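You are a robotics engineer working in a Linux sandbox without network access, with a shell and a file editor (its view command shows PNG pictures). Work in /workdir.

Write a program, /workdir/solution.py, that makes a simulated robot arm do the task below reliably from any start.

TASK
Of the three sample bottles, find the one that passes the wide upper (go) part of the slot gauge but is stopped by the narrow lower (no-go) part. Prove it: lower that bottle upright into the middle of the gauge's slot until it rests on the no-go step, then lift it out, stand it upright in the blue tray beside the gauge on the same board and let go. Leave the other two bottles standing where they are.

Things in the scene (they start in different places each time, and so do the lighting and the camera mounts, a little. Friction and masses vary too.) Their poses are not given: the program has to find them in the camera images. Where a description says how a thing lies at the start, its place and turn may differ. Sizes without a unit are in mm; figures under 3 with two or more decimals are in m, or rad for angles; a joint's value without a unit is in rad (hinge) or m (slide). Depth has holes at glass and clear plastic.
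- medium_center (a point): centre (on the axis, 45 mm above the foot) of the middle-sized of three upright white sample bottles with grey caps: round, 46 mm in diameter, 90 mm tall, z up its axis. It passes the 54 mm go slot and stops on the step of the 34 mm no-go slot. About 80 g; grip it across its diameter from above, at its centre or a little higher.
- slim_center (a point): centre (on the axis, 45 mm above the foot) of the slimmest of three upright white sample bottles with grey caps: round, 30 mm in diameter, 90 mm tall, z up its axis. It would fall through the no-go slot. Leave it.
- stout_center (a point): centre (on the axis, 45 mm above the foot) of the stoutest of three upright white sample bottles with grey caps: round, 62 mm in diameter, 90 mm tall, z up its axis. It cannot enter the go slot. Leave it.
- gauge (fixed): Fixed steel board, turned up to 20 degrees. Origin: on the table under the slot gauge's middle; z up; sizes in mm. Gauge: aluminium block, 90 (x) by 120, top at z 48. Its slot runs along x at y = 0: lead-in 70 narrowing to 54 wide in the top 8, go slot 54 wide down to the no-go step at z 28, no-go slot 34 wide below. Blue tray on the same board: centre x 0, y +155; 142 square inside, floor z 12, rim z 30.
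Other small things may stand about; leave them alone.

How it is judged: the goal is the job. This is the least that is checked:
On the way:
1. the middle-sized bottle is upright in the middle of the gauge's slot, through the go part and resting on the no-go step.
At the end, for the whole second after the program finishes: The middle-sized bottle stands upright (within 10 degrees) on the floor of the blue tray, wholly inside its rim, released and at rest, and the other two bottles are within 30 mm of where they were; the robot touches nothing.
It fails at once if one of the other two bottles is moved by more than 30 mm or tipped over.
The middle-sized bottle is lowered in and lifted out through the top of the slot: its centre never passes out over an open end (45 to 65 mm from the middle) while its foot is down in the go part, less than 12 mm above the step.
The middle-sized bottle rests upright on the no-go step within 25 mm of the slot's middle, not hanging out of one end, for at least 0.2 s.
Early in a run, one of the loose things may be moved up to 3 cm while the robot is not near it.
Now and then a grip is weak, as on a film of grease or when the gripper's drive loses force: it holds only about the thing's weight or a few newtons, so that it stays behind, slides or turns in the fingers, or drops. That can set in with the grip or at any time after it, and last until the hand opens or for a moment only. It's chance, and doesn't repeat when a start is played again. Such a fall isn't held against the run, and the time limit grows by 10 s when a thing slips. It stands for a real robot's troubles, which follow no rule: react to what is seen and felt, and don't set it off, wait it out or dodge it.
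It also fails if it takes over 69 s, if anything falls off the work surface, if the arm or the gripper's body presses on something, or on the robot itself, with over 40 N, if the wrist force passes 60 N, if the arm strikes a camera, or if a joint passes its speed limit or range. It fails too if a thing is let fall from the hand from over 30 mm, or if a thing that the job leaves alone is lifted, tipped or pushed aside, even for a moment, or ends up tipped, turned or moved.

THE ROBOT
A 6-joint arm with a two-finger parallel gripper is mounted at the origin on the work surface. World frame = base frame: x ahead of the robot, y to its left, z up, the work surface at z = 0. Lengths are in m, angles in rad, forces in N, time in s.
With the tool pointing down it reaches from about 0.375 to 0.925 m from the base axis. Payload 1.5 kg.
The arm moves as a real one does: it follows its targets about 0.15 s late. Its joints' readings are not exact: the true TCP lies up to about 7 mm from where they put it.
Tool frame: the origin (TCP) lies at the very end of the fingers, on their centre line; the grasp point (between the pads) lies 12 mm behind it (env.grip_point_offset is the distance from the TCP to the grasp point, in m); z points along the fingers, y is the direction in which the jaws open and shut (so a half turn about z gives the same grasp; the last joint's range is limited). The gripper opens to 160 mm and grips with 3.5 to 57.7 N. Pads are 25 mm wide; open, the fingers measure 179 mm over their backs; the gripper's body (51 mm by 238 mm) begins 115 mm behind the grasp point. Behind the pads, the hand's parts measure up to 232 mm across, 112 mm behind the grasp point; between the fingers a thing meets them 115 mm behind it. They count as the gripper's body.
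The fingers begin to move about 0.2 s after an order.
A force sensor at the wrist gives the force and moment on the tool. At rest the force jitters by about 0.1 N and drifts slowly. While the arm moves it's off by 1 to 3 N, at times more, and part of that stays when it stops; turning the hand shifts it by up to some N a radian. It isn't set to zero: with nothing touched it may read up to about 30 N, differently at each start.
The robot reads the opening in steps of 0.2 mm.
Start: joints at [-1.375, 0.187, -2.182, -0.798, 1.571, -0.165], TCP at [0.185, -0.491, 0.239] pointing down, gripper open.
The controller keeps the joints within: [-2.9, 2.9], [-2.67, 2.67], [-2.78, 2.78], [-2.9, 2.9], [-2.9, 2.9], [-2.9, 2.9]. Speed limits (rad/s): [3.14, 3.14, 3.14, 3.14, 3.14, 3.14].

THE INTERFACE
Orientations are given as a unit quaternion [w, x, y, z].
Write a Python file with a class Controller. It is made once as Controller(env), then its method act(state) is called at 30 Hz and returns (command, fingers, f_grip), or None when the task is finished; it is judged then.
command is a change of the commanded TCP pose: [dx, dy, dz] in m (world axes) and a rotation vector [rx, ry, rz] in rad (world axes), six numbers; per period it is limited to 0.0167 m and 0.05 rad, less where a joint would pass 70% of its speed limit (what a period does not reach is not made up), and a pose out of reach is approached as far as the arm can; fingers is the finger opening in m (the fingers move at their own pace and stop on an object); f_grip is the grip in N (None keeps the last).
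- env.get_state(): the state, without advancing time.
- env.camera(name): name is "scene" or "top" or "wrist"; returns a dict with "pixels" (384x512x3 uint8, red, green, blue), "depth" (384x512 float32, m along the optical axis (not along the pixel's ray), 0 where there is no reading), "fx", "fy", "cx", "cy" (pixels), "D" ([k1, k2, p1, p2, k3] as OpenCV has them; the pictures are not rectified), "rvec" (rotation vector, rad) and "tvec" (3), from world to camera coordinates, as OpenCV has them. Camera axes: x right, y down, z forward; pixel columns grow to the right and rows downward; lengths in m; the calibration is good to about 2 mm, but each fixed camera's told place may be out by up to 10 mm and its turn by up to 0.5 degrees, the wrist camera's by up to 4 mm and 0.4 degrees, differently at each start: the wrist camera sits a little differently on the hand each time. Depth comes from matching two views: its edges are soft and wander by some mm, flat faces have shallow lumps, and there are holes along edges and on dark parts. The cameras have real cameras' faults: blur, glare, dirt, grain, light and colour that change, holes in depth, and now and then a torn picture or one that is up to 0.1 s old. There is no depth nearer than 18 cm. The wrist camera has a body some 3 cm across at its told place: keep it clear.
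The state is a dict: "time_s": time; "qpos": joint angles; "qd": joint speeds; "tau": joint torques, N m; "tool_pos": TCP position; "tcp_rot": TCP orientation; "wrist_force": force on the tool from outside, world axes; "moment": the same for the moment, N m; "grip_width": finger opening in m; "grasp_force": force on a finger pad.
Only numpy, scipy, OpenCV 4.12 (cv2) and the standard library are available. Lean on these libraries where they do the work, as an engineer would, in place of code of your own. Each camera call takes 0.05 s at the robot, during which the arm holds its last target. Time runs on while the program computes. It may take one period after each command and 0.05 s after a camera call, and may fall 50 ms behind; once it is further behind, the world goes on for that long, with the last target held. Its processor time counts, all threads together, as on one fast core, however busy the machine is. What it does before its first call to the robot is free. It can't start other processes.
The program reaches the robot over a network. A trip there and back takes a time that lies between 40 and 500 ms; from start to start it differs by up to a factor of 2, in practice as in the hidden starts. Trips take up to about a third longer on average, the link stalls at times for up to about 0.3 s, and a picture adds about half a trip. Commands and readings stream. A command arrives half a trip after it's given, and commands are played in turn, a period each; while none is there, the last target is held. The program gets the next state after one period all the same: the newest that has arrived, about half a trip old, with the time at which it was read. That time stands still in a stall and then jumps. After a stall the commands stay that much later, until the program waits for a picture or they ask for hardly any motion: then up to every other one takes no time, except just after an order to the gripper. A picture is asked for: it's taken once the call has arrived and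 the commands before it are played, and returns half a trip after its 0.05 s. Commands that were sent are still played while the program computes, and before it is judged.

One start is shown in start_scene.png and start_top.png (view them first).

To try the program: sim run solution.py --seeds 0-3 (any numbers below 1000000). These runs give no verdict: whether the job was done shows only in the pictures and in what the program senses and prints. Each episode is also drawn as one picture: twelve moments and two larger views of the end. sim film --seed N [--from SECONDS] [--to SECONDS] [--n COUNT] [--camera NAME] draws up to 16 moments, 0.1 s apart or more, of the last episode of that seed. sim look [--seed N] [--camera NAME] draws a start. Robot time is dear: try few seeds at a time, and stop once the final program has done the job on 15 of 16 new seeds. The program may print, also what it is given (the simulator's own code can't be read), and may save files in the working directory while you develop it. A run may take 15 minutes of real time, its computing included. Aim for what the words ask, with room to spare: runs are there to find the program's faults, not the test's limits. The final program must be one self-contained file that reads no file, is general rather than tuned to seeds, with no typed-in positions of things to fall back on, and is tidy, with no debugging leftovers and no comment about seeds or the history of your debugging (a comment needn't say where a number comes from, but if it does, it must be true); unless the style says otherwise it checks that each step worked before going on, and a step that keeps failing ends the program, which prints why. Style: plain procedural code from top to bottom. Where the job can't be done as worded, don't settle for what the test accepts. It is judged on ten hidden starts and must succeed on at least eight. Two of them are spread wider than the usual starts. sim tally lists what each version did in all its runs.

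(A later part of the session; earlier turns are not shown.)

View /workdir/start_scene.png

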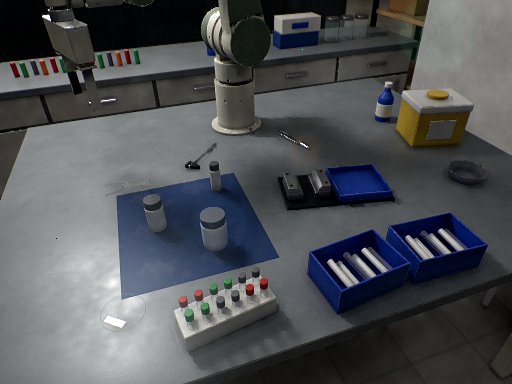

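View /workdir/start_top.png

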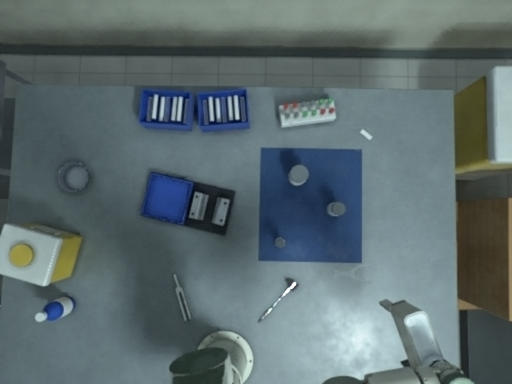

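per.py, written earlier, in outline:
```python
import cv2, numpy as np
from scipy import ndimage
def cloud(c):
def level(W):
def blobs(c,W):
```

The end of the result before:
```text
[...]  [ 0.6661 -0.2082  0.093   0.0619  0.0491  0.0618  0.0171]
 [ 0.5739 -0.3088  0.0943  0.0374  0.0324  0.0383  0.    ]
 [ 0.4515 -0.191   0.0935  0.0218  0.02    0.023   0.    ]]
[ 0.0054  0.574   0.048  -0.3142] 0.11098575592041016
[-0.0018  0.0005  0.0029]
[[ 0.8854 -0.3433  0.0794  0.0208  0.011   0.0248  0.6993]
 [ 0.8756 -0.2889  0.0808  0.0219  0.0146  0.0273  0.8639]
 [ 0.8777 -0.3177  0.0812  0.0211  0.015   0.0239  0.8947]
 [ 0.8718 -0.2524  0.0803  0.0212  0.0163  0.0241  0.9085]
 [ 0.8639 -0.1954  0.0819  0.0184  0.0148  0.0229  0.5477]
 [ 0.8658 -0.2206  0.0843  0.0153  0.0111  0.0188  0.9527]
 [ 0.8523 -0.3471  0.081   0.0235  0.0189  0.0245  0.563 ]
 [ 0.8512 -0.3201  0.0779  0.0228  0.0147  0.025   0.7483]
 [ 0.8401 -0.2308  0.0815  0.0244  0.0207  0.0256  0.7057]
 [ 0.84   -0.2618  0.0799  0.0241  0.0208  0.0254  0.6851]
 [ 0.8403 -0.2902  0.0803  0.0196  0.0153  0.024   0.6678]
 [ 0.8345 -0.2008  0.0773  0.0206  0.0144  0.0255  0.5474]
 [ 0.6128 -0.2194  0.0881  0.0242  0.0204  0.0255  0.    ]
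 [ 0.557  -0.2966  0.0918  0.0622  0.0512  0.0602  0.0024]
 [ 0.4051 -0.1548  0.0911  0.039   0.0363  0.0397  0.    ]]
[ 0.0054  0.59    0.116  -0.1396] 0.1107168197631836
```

```bash
cd /workdir; cat per.py | sed '/^if __name__/,$d' > ex.py; cat >> ex.py <<'E'
import pickle,os
from scipy.spatial.transform import Rotation as Rot
def down(a): return Rot.from_matrix(np.array([[np.cos(a),np.sin(a),0],[np.sin(a),-np.cos(a),0],[0,0,-1]]))
class Controller:
    def __init__(s,env):
        s.env=env; s.log=[]; s.pics=[]; s.g=s.run(); s.w=.16; s.f=20
    def act(s,st):
        s.st=st; c=next(s.g,None)
        if c is None:
            pickle.dump((s.log,s.pics),open(f"data/e{int(abs(s.log[0][0]['wrist_force'][0])*1000)}.pkl","wb")); return None
        s.log.append((st,c,s.w)); return c,s.w,s.f
    def rot(s): return Rot.from_quat(s.st["tcp_rot"],scalar_first=True)
    def wait(s,n):
        for _ in range(n): yield np.zeros(6)
    def move(s,p,R,T,w=20):
        d=np.r_[np.array(p)-s.st["tool_pos"],(R*s.rot().inv()).as_rotvec()]; n=int(T*30)
        u=np.linspace(0,1,n+1); u=u*u*(3-2*u)
        for k in np.diff(u): yield d*k
        yield from s.wait(w)
        print("t %.2f"%s.st["time_s"],"err",(s.st["tool_pos"]-p).round(4),(s.rot()*R.inv()).as_rotvec().round(4),s.st["qpos"].round(2))
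    def pic(s,n="wrist"):
        c=s.env.camera(n); c["st"]=s.env.get_state(); s.pics.append(c); return c
    def run(s):
        c=s.pic("top"); W,_=level(cloud(c)); b=blobs(c,W); b=b[b[:,6]<.15]; b=b[np.argsort(b[:,3])][1]; _,gx,gy,a=gauge(c,W)
        R=down(a); print(b,gx,gy,a)
        yield from s.move([gx,gy,.2],R,2.5); s.pic()
        yield from s.move([gx,gy,.12],R,1); s.pic()
        yield from s.move([gx,gy,.08],R,1); s.pic()
        yield from s.move([gx,gy,.18],R,1,15); s.w=.1
        yield from s.move([b[0],b[1],.18],R,1.5); s.pic()
        yield from s.move([b[0],b[1],.125],R,1); c=s.pic()
        W,k=level(cloud(c)); m=(abs(W[...,2]-.09)<.004)&(np.hypot(W[...,0]-b[0],W[...,1]-b[1])<.05); p=W[m].mean(0); print(p,k)
        yield from s.move([p[0],p[1],.042],R,1.5); s.pic()
        s.w=0.0; yield from s.wait(40); s.pic()
        yield from s.move([p[0],p[1],.07],R,.7); s.pic()
        yield from s.move([p[0],p[1],.047],R,.7)
        for i in range(60): yield np.array([0,0,-.00017,0,0,0])
        yield from s.wait(20); s.pic()
        yield from s.move([p[0],p[1],.16],R,1); s.pic()
        yield from s.move([gx,gy,.16],R,1.5); s.pic()
        yield from s.move([gx,gy,.105],R,1); s.pic(); s.pic("scene");s.pic("top")
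E
sim run ex.py --seeds 0-1; ls data
```

```text
seed 0: ran (33.09 s, 0.14 s of it while the program computed)
  peaks (forces smoothed over 0.04 s; joint_speed as a share of its limit): {'wrist_N': 32.5, 'joint_speed': 0.27}
  printed:
    [ 0.42540154 -0.16134575  0.09138665  0.04156639  0.0388299   0.04284027
      0.        ] 0.574 0.008000000000000007 -0.3490658503988659
    t 3.54 err [ 0.0002 -0.0027  0.0042] [-0.0057 -0.01   -0.0009] [-0.14  0.35 -2.1  -0.89  1.57  0.21]
    t 5.58 err [0.0006 0.0005 0.0005] [-0.    -0.001  0.001] [-0.14  0.55 -2.15 -1.13  1.57  0.21]
    t 7.56 err [-0.      0.     -0.0002] [ 0.0002  0.0002 -0.    ] [-0.14  0.66 -2.17 -1.25  1.57  0.21]
    t 9.39 err [-0.001   0.     -0.0012] [ 0.0001  0.0019 -0.0002] [-0.14  0.41 -2.11 -0.95  1.57  0.21]
    t 11.57 err [0.001  0.0003 0.0009] [-0.0003 -0.0013  0.0011] [-0.55  0.2  -2.45 -1.09  1.57 -0.2 ]
    t 13.55 err [-0.     -0.0005  0.0004] [-0.0004 -0.0007 -0.001 ] [-0.55  0.41 -2.51 -1.35  1.57 -0.2 ]
    [ 0.41709091 -0.18053419  0.08974982] [-0.00779305  0.00345054  0.00195105]
    t 16.07 err [-0.0002  0.0002 -0.0002] [0.0002 0.0007 0.0002] [-0.6   0.75 -2.53 -1.71  1.57 -0.25]
    t 19.48 err [-0.0004  0.0004 -0.0005] [0.001  0.0009 0.0001] [-0.6   0.63 -2.54 -1.6   1.57 -0.25]
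    t 21.18 err [ 0.0058 -0.0021  0.0049] [-0.0068 -0.0185  0.0002] [-0.6   0.72 -2.53 -1.7   1.58 -0.25]
    t 26.02 err [-0.0098  0.0036 -0.0076] [ 0.0099  0.0294 -0.0004] [-0.6   0.28 -2.49 -1.16  1.56 -0.25]
    t 28.42 err [-0.0005 -0.0012  0.0006] [-0.0013 -0.0007  0.0003] [-0.14  0.45 -2.13 -1.01  1.57  0.21]
    t 30.67 err [0.0015 0.0008 0.001 ] [-0.0004 -0.0021 -0.    ] [-0.14  0.59 -2.16 -1.18  1.57  0.21]
seed 1: ran (33.93 s, 0.14 s of it while the program computed)
  peaks (forces smoothed over 0.04 s; joint_speed as a share of its limit): {'wrist_N': 19.12, 'joint_speed': 0.32}
  printed:
    [ 0.51432109 -0.26493537  0.0937255   0.04437733  0.03605635  0.04367731
      0.02228412] 0.562 0.10400000000000009 0.3141592653589793
    t 3.58 err [ 0.0001 -0.0028  0.0042] [ 0.0016 -0.0113 -0.0011] [ 0.03  0.35 -2.11 -0.89  1.57 -0.29]
    t 5.63 err [0.0008 0.0007 0.0006] [ 0.0001 -0.0013  0.0012] [ 0.03  0.55 -2.16 -1.14  1.57 -0.28]
    t 7.74 err [-0.0002  0.     -0.0003] [ 0.      0.0005 -0.    ] [ 0.03  0.66 -2.18 -1.26  1.57 -0.28]
    t 9.64 err [-0.0007 -0.0001 -0.0009] [-0.0001  0.0007 -0.0001] [ 0.03  0.4  -2.12 -0.95  1.57 -0.28]
    t 11.76 err [0.0004 0.0011 0.0005] [0.0001 0.0003 0.0011] [-0.62  0.41 -2.1  -0.94  1.57 -0.94]
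    t 13.87 err [ 0.0003 -0.0012  0.0006] [-0.0007 -0.001  -0.001 ] [-0.63  0.54 -2.14 -1.11  1.57 -0.94]
    [ 0.53993641 -0.28219522  0.08935984] [-0.01069745  0.00035247  0.00345245]
    t 16.43 err [-0.0001  0.0001 -0.0001] [0.0002 0.0002 0.    ] [-0.62  0.79 -2.05 -1.27  1.57 -0.94]
    t 19.94 err [-0.0005  0.0003 -0.0006] [0.0008 0.0012 0.    ] [-0.62  0.72 -2.06 -1.2   1.57 -0.94]
    t 21.70 err [ 0.0004 -0.0003  0.0007] [-0.0009 -0.0009  0.    ] [-0.62  0.77 -2.05 -1.26  1.57 -0.94]
    t 26.48 err [-0.0034  0.0023 -0.0043] [ 0.0063  0.0096 -0.0001] [-0.62  0.51 -2.02 -0.95  1.57 -0.94]
    t 29.19 err [ 0.0005 -0.0015  0.0009] [-0.0012 -0.0013 -0.0015] [ 0.03  0.45 -2.14 -1.01  1.57 -0.28]
    t 31.23 err [0.0005 0.001  0.0005] [ 0.0003 -0.001   0.0013] [ 0.03  0.59 -2.17 -1.18  1.57 -0.28]
seed 0 drawn, picture: /workdir/pics/film_8_0.png
seed 1 drawn, picture: /workdir/pics/film_8_1.png
2 run
e1466.pkl
e5028.pkl
s0.pkl
s1.pkl
s2.pkl
s3.pkl
s4.pkl
s5.pkl
```

```bash
cd /workdir; cat > v2.py <<'E'
import pickle,cv2,numpy as np,sys
from per import *
np.set_printoptions(precision=4,suppress=True,linewidth=160)
log,pics=pickle.load(open(sys.argv[1],"rb"))
def hm(c):
    W=cloud(c); im=cv2.applyColorMap(np.clip((np.nan_to_num(W[...,2])+.02)/.13*255,0,255).astype(np.uint8),cv2.COLORMAP_TURBO); im[c["depth"]==0]=0
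    return im
def sheet(ids,f): cv2.imwrite(f,np.vstack([np.hstack([pics[i]["pixels"][...,::-1] for i in ids]),np.hstack([hm(pics[i]) for i in ids])]))
sheet([1,2,3,4],"a.png"); sheet([5,6,7,8],"b.png"); sheet([9,10,11,12],"c.png")
cmd=log[0][0]["tool_pos"].copy()
for k,(st,c,w) in enumerate(log):
    cmd=cmd+c[:3]
    if 15.5<st["time_s"]<27 and k%4==0: print("%.2f"%st["time_s"],cmd,st["tool_pos"],st["wrist_force"].round(1),st["moment"].round(2),w,round(st["grip_width"],4),round(st["grasp_force"],1))
E
python3 v2.py data/e1466.pkl
```

View /workdir/a.png

View /workdir/b.png

View /workdir/c.png

```text
15.65 [ 0.5389 -0.2796  0.0384] [ 0.5323 -0.2775  0.0648] [ 1.2 -7.8 -4.6] [-0.05  0.08 -0.13] 0.1 0.1001 0.0
15.79 [ 0.5392 -0.2798  0.0374] [ 0.5348 -0.279   0.0558] [ 1.7 -7.7 -5.2] [-0.05  0.09 -0.13] 0.1 0.1001 0.0
15.93 [ 0.5392 -0.2798  0.0374] [ 0.5374 -0.2806  0.05  ] [ 1.8 -7.8 -3.6] [-0.05  0.06 -0.14] 0.1 0.1001 0.0
16.07 [ 0.5392 -0.2798  0.0374] [ 0.5387 -0.2814  0.044 ] [ 1.4 -8.4 -4.9] [-0.05  0.08 -0.13] 0.1 0.1001 0.0
16.21 [ 0.5392 -0.2798  0.0374] [ 0.5394 -0.2818  0.0417] [ 1.5 -8.1 -4.5] [-0.04  0.06 -0.13] 0.1 0.1001 0.0
16.31 [ 0.5392 -0.2798  0.0374] [ 0.5397 -0.282   0.0418] [ 1.7 -7.8 -4. ] [-0.04  0.07 -0.13] 0.1 0.1001 0.0
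16.43 [ 0.5392 -0.2798  0.0374] [ 0.5398 -0.2821  0.0419] [ 1.8 -8.1 -4.2] [-0.05  0.07 -0.14] 0.0 0.1001 0.0
17.03 [ 0.5392 -0.2798  0.0374] [ 0.5397 -0.282   0.0414] [ 1.7 -8.1 -4. ] [-0.05  0.06 -0.14] 0.0 0.1001 0.0
17.15 [ 0.5392 -0.2798  0.0374] [ 0.5397 -0.282   0.0414] [ 1.8 -7.9 -4.1] [-0.06  0.07 -0.14] 0.0 0.1001 0.0
17.31 [ 0.5392 -0.2798  0.0374] [ 0.5398 -0.282   0.0415] [ 1.7 -7.8 -4.2] [-0.04  0.07 -0.13] 0.0 0.1001 0.0
17.41 [ 0.5392 -0.2798  0.0374] [ 0.5397 -0.282   0.0415] [ 1.4 -7.9 -4.3] [-0.03  0.07 -0.14] 0.0 0.0976 0.0
17.52 [ 0.5392 -0.2798  0.0374] [ 0.5397 -0.282   0.0415] [ 1.7 -8.  -4.1] [-0.04  0.07 -0.14] 0.0 0.0796 0.0
17.67 [ 0.5392 -0.2798  0.0374] [ 0.5398 -0.2823  0.0416] [ 1.2 -9.1 -3.5] [-0.24  0.09 -0.14] 0.0 0.0496 0.2
17.82 [ 0.5392 -0.2798  0.0374] [ 0.5399 -0.2821  0.0416] [ 1.7 -7.7 -3.5] [ 0.03  0.07 -0.14] 0.0 0.0456 19.9
17.98 [ 0.5392 -0.2798  0.0374] [ 0.5399 -0.2821  0.0416] [ 1.8 -7.7 -3.7] [ 0.01  0.04 -0.13] 0.0 0.0456 19.9
18.12 [ 0.5392 -0.2798  0.0374] [ 0.5399 -0.2821  0.0416] [ 1.9 -7.9 -3.6] [-0.01  0.04 -0.12] 0.0 0.0456 19.9
18.25 [ 0.5392 -0.2798  0.0376] [ 0.5399 -0.2821  0.0416] [ 1.9 -7.9 -3.5] [-0.01  0.04 -0.14] 0.0 0.0456 19.9
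18.75 [ 0.5392 -0.2799  0.0414] [ 0.5399 -0.2821  0.0416] [ 1.8 -7.9 -3.5] [-0.03  0.03 -0.14] 0.0 0.0456 19.9
18.91 [ 0.5392 -0.2799  0.0486] [ 0.5399 -0.2821  0.0416] [ 1.8 -7.9 -3.7] [-0.02  0.04 -0.13] 0.0 0.0456 19.9
19.02 [ 0.5392 -0.2799  0.0565] [ 0.5399 -0.2821  0.0416] [ 1.8 -7.9 -3.8] [-0.04  0.03 -0.13] 0.0 0.0456 19.9
19.18 [ 0.5392 -0.2799  0.0631] [ 0.5395 -0.2818  0.0432] [ 1.4 -8.3 -5.1] [-0.04  0.04 -0.14] 0.0 0.0456 19.9
19.28 [ 0.5393 -0.2799  0.0658] [ 0.5397 -0.2821  0.0476] [ 2.3 -8.  -5.7] [-0.05  0.06 -0.14] 0.0 0.0456 19.9
19.45 [ 0.5393 -0.2799  0.0658] [ 0.5401 -0.2823  0.0577] [ 1.8 -8.5 -4.6] [-0.04  0.06 -0.14] 0.0 0.0456 19.9
19.58 [ 0.5393 -0.2799  0.0658] [ 0.5402 -0.2823  0.0651] [ 1.7 -8.3 -4.8] [-0.05  0.07 -0.14] 0.0 0.0456 19.9
19.72 [ 0.5393 -0.2799  0.0658] [ 0.5402 -0.2823  0.0694] [ 1.3 -8.  -4.3] [-0.04  0.07 -0.15] 0.0 0.0456 19.9
19.84 [ 0.5393 -0.2799  0.0658] [ 0.5397 -0.282   0.0696] [ 1.7 -8.2 -4.9] [-0.05  0.08 -0.14] 0.0 0.0456 19.9
19.91 [ 0.5393 -0.2799  0.0658] [ 0.5395 -0.2819  0.0694] [ 1.6 -8.1 -5.2] [-0.03  0.09 -0.13] 0.0 0.0456 19.9
20.48 [ 0.5393 -0.2799  0.0636] [ 0.5396 -0.282   0.0697] [ 1.7 -8.  -5.2] [-0.04  0.07 -0.13] 0.0 0.0456 19.9
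20.64 [ 0.5394 -0.28    0.0585] [ 0.5396 -0.282   0.0697] [ 1.7 -7.9 -5.1] [-0.04  0.07 -0.13] 0.0 0.0456 19.9
20.77 [ 0.5395 -0.2801  0.0522] [ 0.5396 -0.282   0.0697] [ 1.6 -8.  -5. ] [-0.03  0.08 -0.15] 0.0 0.0456 19.9
20.88 [ 0.5397 -0.2802  0.0466] [ 0.54   -0.2822  0.069 ] [ 1.4 -8.6 -4.7] [-0.04  0.06 -0.13] 0.0 0.0456 19.9
21.04 [ 0.5397 -0.2803  0.0435] [ 0.5398 -0.2821  0.0624] [ 1.6 -8.1 -4.4] [-0.04  0.06 -0.13] 0.0 0.0456 19.9
21.17 [ 0.5397 -0.2803  0.0434] [ 0.5394 -0.2819  0.0563] [ 1.5 -7.8 -5.4] [-0.03  0.09 -0.14] 0.0 0.0456 19.9
21.28 [ 0.5397 -0.2803  0.0434] [ 0.5396 -0.2821  0.0518] [ 2.  -7.8 -5.3] [-0.05  0.07 -0.13] 0.0 0.0456 19.9
21.45 [ 0.5397 -0.2803  0.0434] [ 0.5397 -0.2821  0.0476] [ 1.7 -8.  -4.9] [-0.04  0.07 -0.13] 0.0 0.0456 19.9
21.58 [ 0.5397 -0.2803  0.0434] [ 0.5402 -0.2824  0.0476] [ 1.8 -7.9 -4.7] [-0.04  0.07 -0.14] 0.0 0.0456 19.9
21.68 [ 0.5397 -0.2803  0.0434] [ 0.5403 -0.2825  0.0477] [ 1.9 -7.8 -4.4] [-0.04  0.07 -0.13] 0.0 0.0456 19.9
21.77 [ 0.5397 -0.2803  0.0429] [ 0.5403 -0.2825  0.0477] [ 1.7 -7.9 -4.6] [-0.03  0.07 -0.13] 0.0 0.0456 19.9
21.97 [ 0.5397 -0.2803  0.0422] [ 0.5403 -0.2825  0.0476] [ 1.7 -7.8 -4.7] [-0.04  0.07 -0.13] 0.0 0.0456 19.9
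22.09 [ 0.5397 -0.2803  0.0415] [ 0.5402 -0.2825  0.0475] [ 1.7 -7.9 -4.7] [-0.04  0.08 -0.12] 0.0 0.0456 19.9
22.25 [ 0.5397 -0.2803  0.0408] [ 0.5402 -0.2825  0.0471] [ 2.1 -7.8 -4.6] [-0.04  0.07 -0.14] 0.0 0.0456 19.9
22.38 [ 0.5397 -0.2803  0.0402] [ 0.5402 -0.2824  0.0464] [ 1.6 -8.2 -4.6] [-0.03  0.07 -0.13] 0.0 0.0456 19.9
22.48 [ 0.5397 -0.2803  0.0395] [ 0.5401 -0.2824  0.0458] [ 1.9 -8.  -4.6] [-0.04  0.07 -0.13] 0.0 0.0456 19.9
22.62 [ 0.5397 -0.2803  0.0388] [ 0.5401 -0.2823  0.045 ] [ 1.4 -8.  -4.5] [-0.05  0.07 -0.12] 0.0 0.0456 19.9
22.77 [ 0.5397 -0.2803  0.0381] [ 0.5401 -0.2824  0.0443] [ 2.  -7.8 -4.5] [-0.04  0.05 -0.14] 0.0 0.0456 19.9
22.90 [ 0.5397 -0.2803  0.0374] [ 0.5402 -0.2824  0.0437] [ 2.  -7.8 -4.5] [-0.04  0.07 -0.13] 0.0 0.0456 19.9
23.04 [ 0.5397 -0.2803  0.0368] [ 0.5402 -0.2824  0.043 ] [ 1.7 -7.7 -4.7] [-0.04  0.07 -0.13] 0.0 0.0456 19.9
23.18 [ 0.5397 -0.2803  0.0361] [ 0.5402 -0.2824  0.0423] [ 1.8 -7.9 -4.6] [-0.03  0.07 -0.13] 0.0 0.0456 19.9
23.27 [ 0.5397 -0.2803  0.0354] [ 0.5401 -0.2824  0.0418] [ 1.6 -7.8 -4.6] [-0.04  0.06 -0.13] 0.0 0.0456 19.9
23.45 [ 0.5397 -0.2803  0.0347] [ 0.5405 -0.2824  0.0416] [-1.  -5.7  2. ] [ 0.66  0.86 -0.1 ] 0.0 0.0456 19.9
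23.57 [ 0.5397 -0.2803  0.034 ] [ 0.541  -0.2826  0.0415] [-1.7 -5.2  5. ] [ 0.93  1.07 -0.07] 0.0 0.0456 19.9
23.68 [ 0.5397 -0.2803  0.0334] [ 0.5414 -0.2829  0.0414] [-2.  -5.   6.4] [ 0.96  1.12 -0.09] 0.0 0.0456 19.9
23.85 [ 0.5397 -0.2803  0.0332] [ 0.542  -0.2833  0.0412] [-2.3 -5.2  9.4] [ 1.07  1.26 -0.09] 0.0 0.0456 20.0
23.98 [ 0.5397 -0.2803  0.0332] [ 0.5424 -0.2837  0.041 ] [-2.5 -4.6 11. ] [ 1.09  1.31 -0.09] 0.0 0.0456 20.0
24.12 [ 0.5397 -0.2803  0.0332] [ 0.5428 -0.284   0.0409] [-2.9 -5.  12.5] [ 1.11  1.36 -0.09] 0.0 0.0456 20.1
24.24 [ 0.5397 -0.2803  0.0332] [ 0.543  -0.2842  0.0408] [-3.7 -4.7 13.8] [ 1.2   1.48 -0.09] 0.0 0.0456 20.1
24.36 [ 0.5397 -0.2803  0.0332] [ 0.543  -0.2842  0.0408] [-3.7 -4.6 13.8] [ 1.23  1.54 -0.1 ] 0.0 0.0456 20.1
24.91 [ 0.5396 -0.2802  0.0365] [ 0.543  -0.2842  0.0408] [-3.8 -4.5 13.8] [ 1.23  1.54 -0.1 ] 0.0 0.0456 20.1
25.05 [ 0.5393 -0.28    0.0496] [ 0.543  -0.2842  0.0408] [-3.9 -4.5 13.8] [ 1.22  1.54 -0.09] 0.0 0.0456 20.1
25.20 [ 0.5388 -0.2797  0.0695] [ 0.543  -0.2842  0.0408] [-3.6 -4.6 13.5] [ 1.19  1.5  -0.09] 0.0 0.0456 20.1
25.33 [ 0.5382 -0.2793  0.0928] [ 0.5404 -0.2828  0.041 ] [ 1.1 -7.8 -5.8] [-0.04  0.14 -0.13] 0.0 0.0456 20.0
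25.47 [ 0.5376 -0.2789  0.1161] [ 0.5393 -0.2819  0.0513] [ 1.5 -8.7 -5.1] [-0.05  0.07 -0.14] 0.0 0.0456 20.0
25.60 [ 0.5371 -0.2786  0.1359] [ 0.5404 -0.2825  0.0685] [ 2.5 -8.5 -4.6] [-0.07 -0.02 -0.14] 0.0 0.0456 20.0
25.72 [ 0.5367 -0.2783  0.149 ] [ 0.5384 -0.281   0.0841] [ 2.1 -9.  -6.2] [-0.03  0.06 -0.13] 0.0 0.0456 20.0
25.84 [ 0.5366 -0.2783  0.1524] [ 0.538  -0.2809  0.106 ] [ 2.5 -7.7 -4.3] [-0.04  0.08 -0.13] 0.0 0.0456 20.0
26.01 [ 0.5366 -0.2783  0.1524] [ 0.5377 -0.2807  0.1337] [ 1.6 -7.8 -4. ] [-0.04  0.07 -0.13] 0.0 0.0456 20.0
26.13 [ 0.5366 -0.2783  0.1524] [ 0.5376 -0.2805  0.149 ] [ 1.3 -8.4 -4.5] [-0.05  0.06 -0.14] 0.0 0.0456 20.0
26.21 [ 0.5366 -0.2783  0.1524] [ 0.5377 -0.2806  0.1546] [ 2.6 -7.6 -4.1] [-0.04  0.06 -0.13] 0.0 0.0456 20.0
26.40 [ 0.5366 -0.2783  0.1524] [ 0.5363 -0.2798  0.1554] [ 1.7 -7.9 -5.5] [-0.04  0.08 -0.13] 0.0 0.0456 20.0
26.48 [ 0.5367 -0.2777  0.1524] [ 0.5365 -0.2799  0.1557] [ 1.9 -7.6 -5. ] [-0.05  0.05 -0.13] 0.0 0.0456 20.0
```

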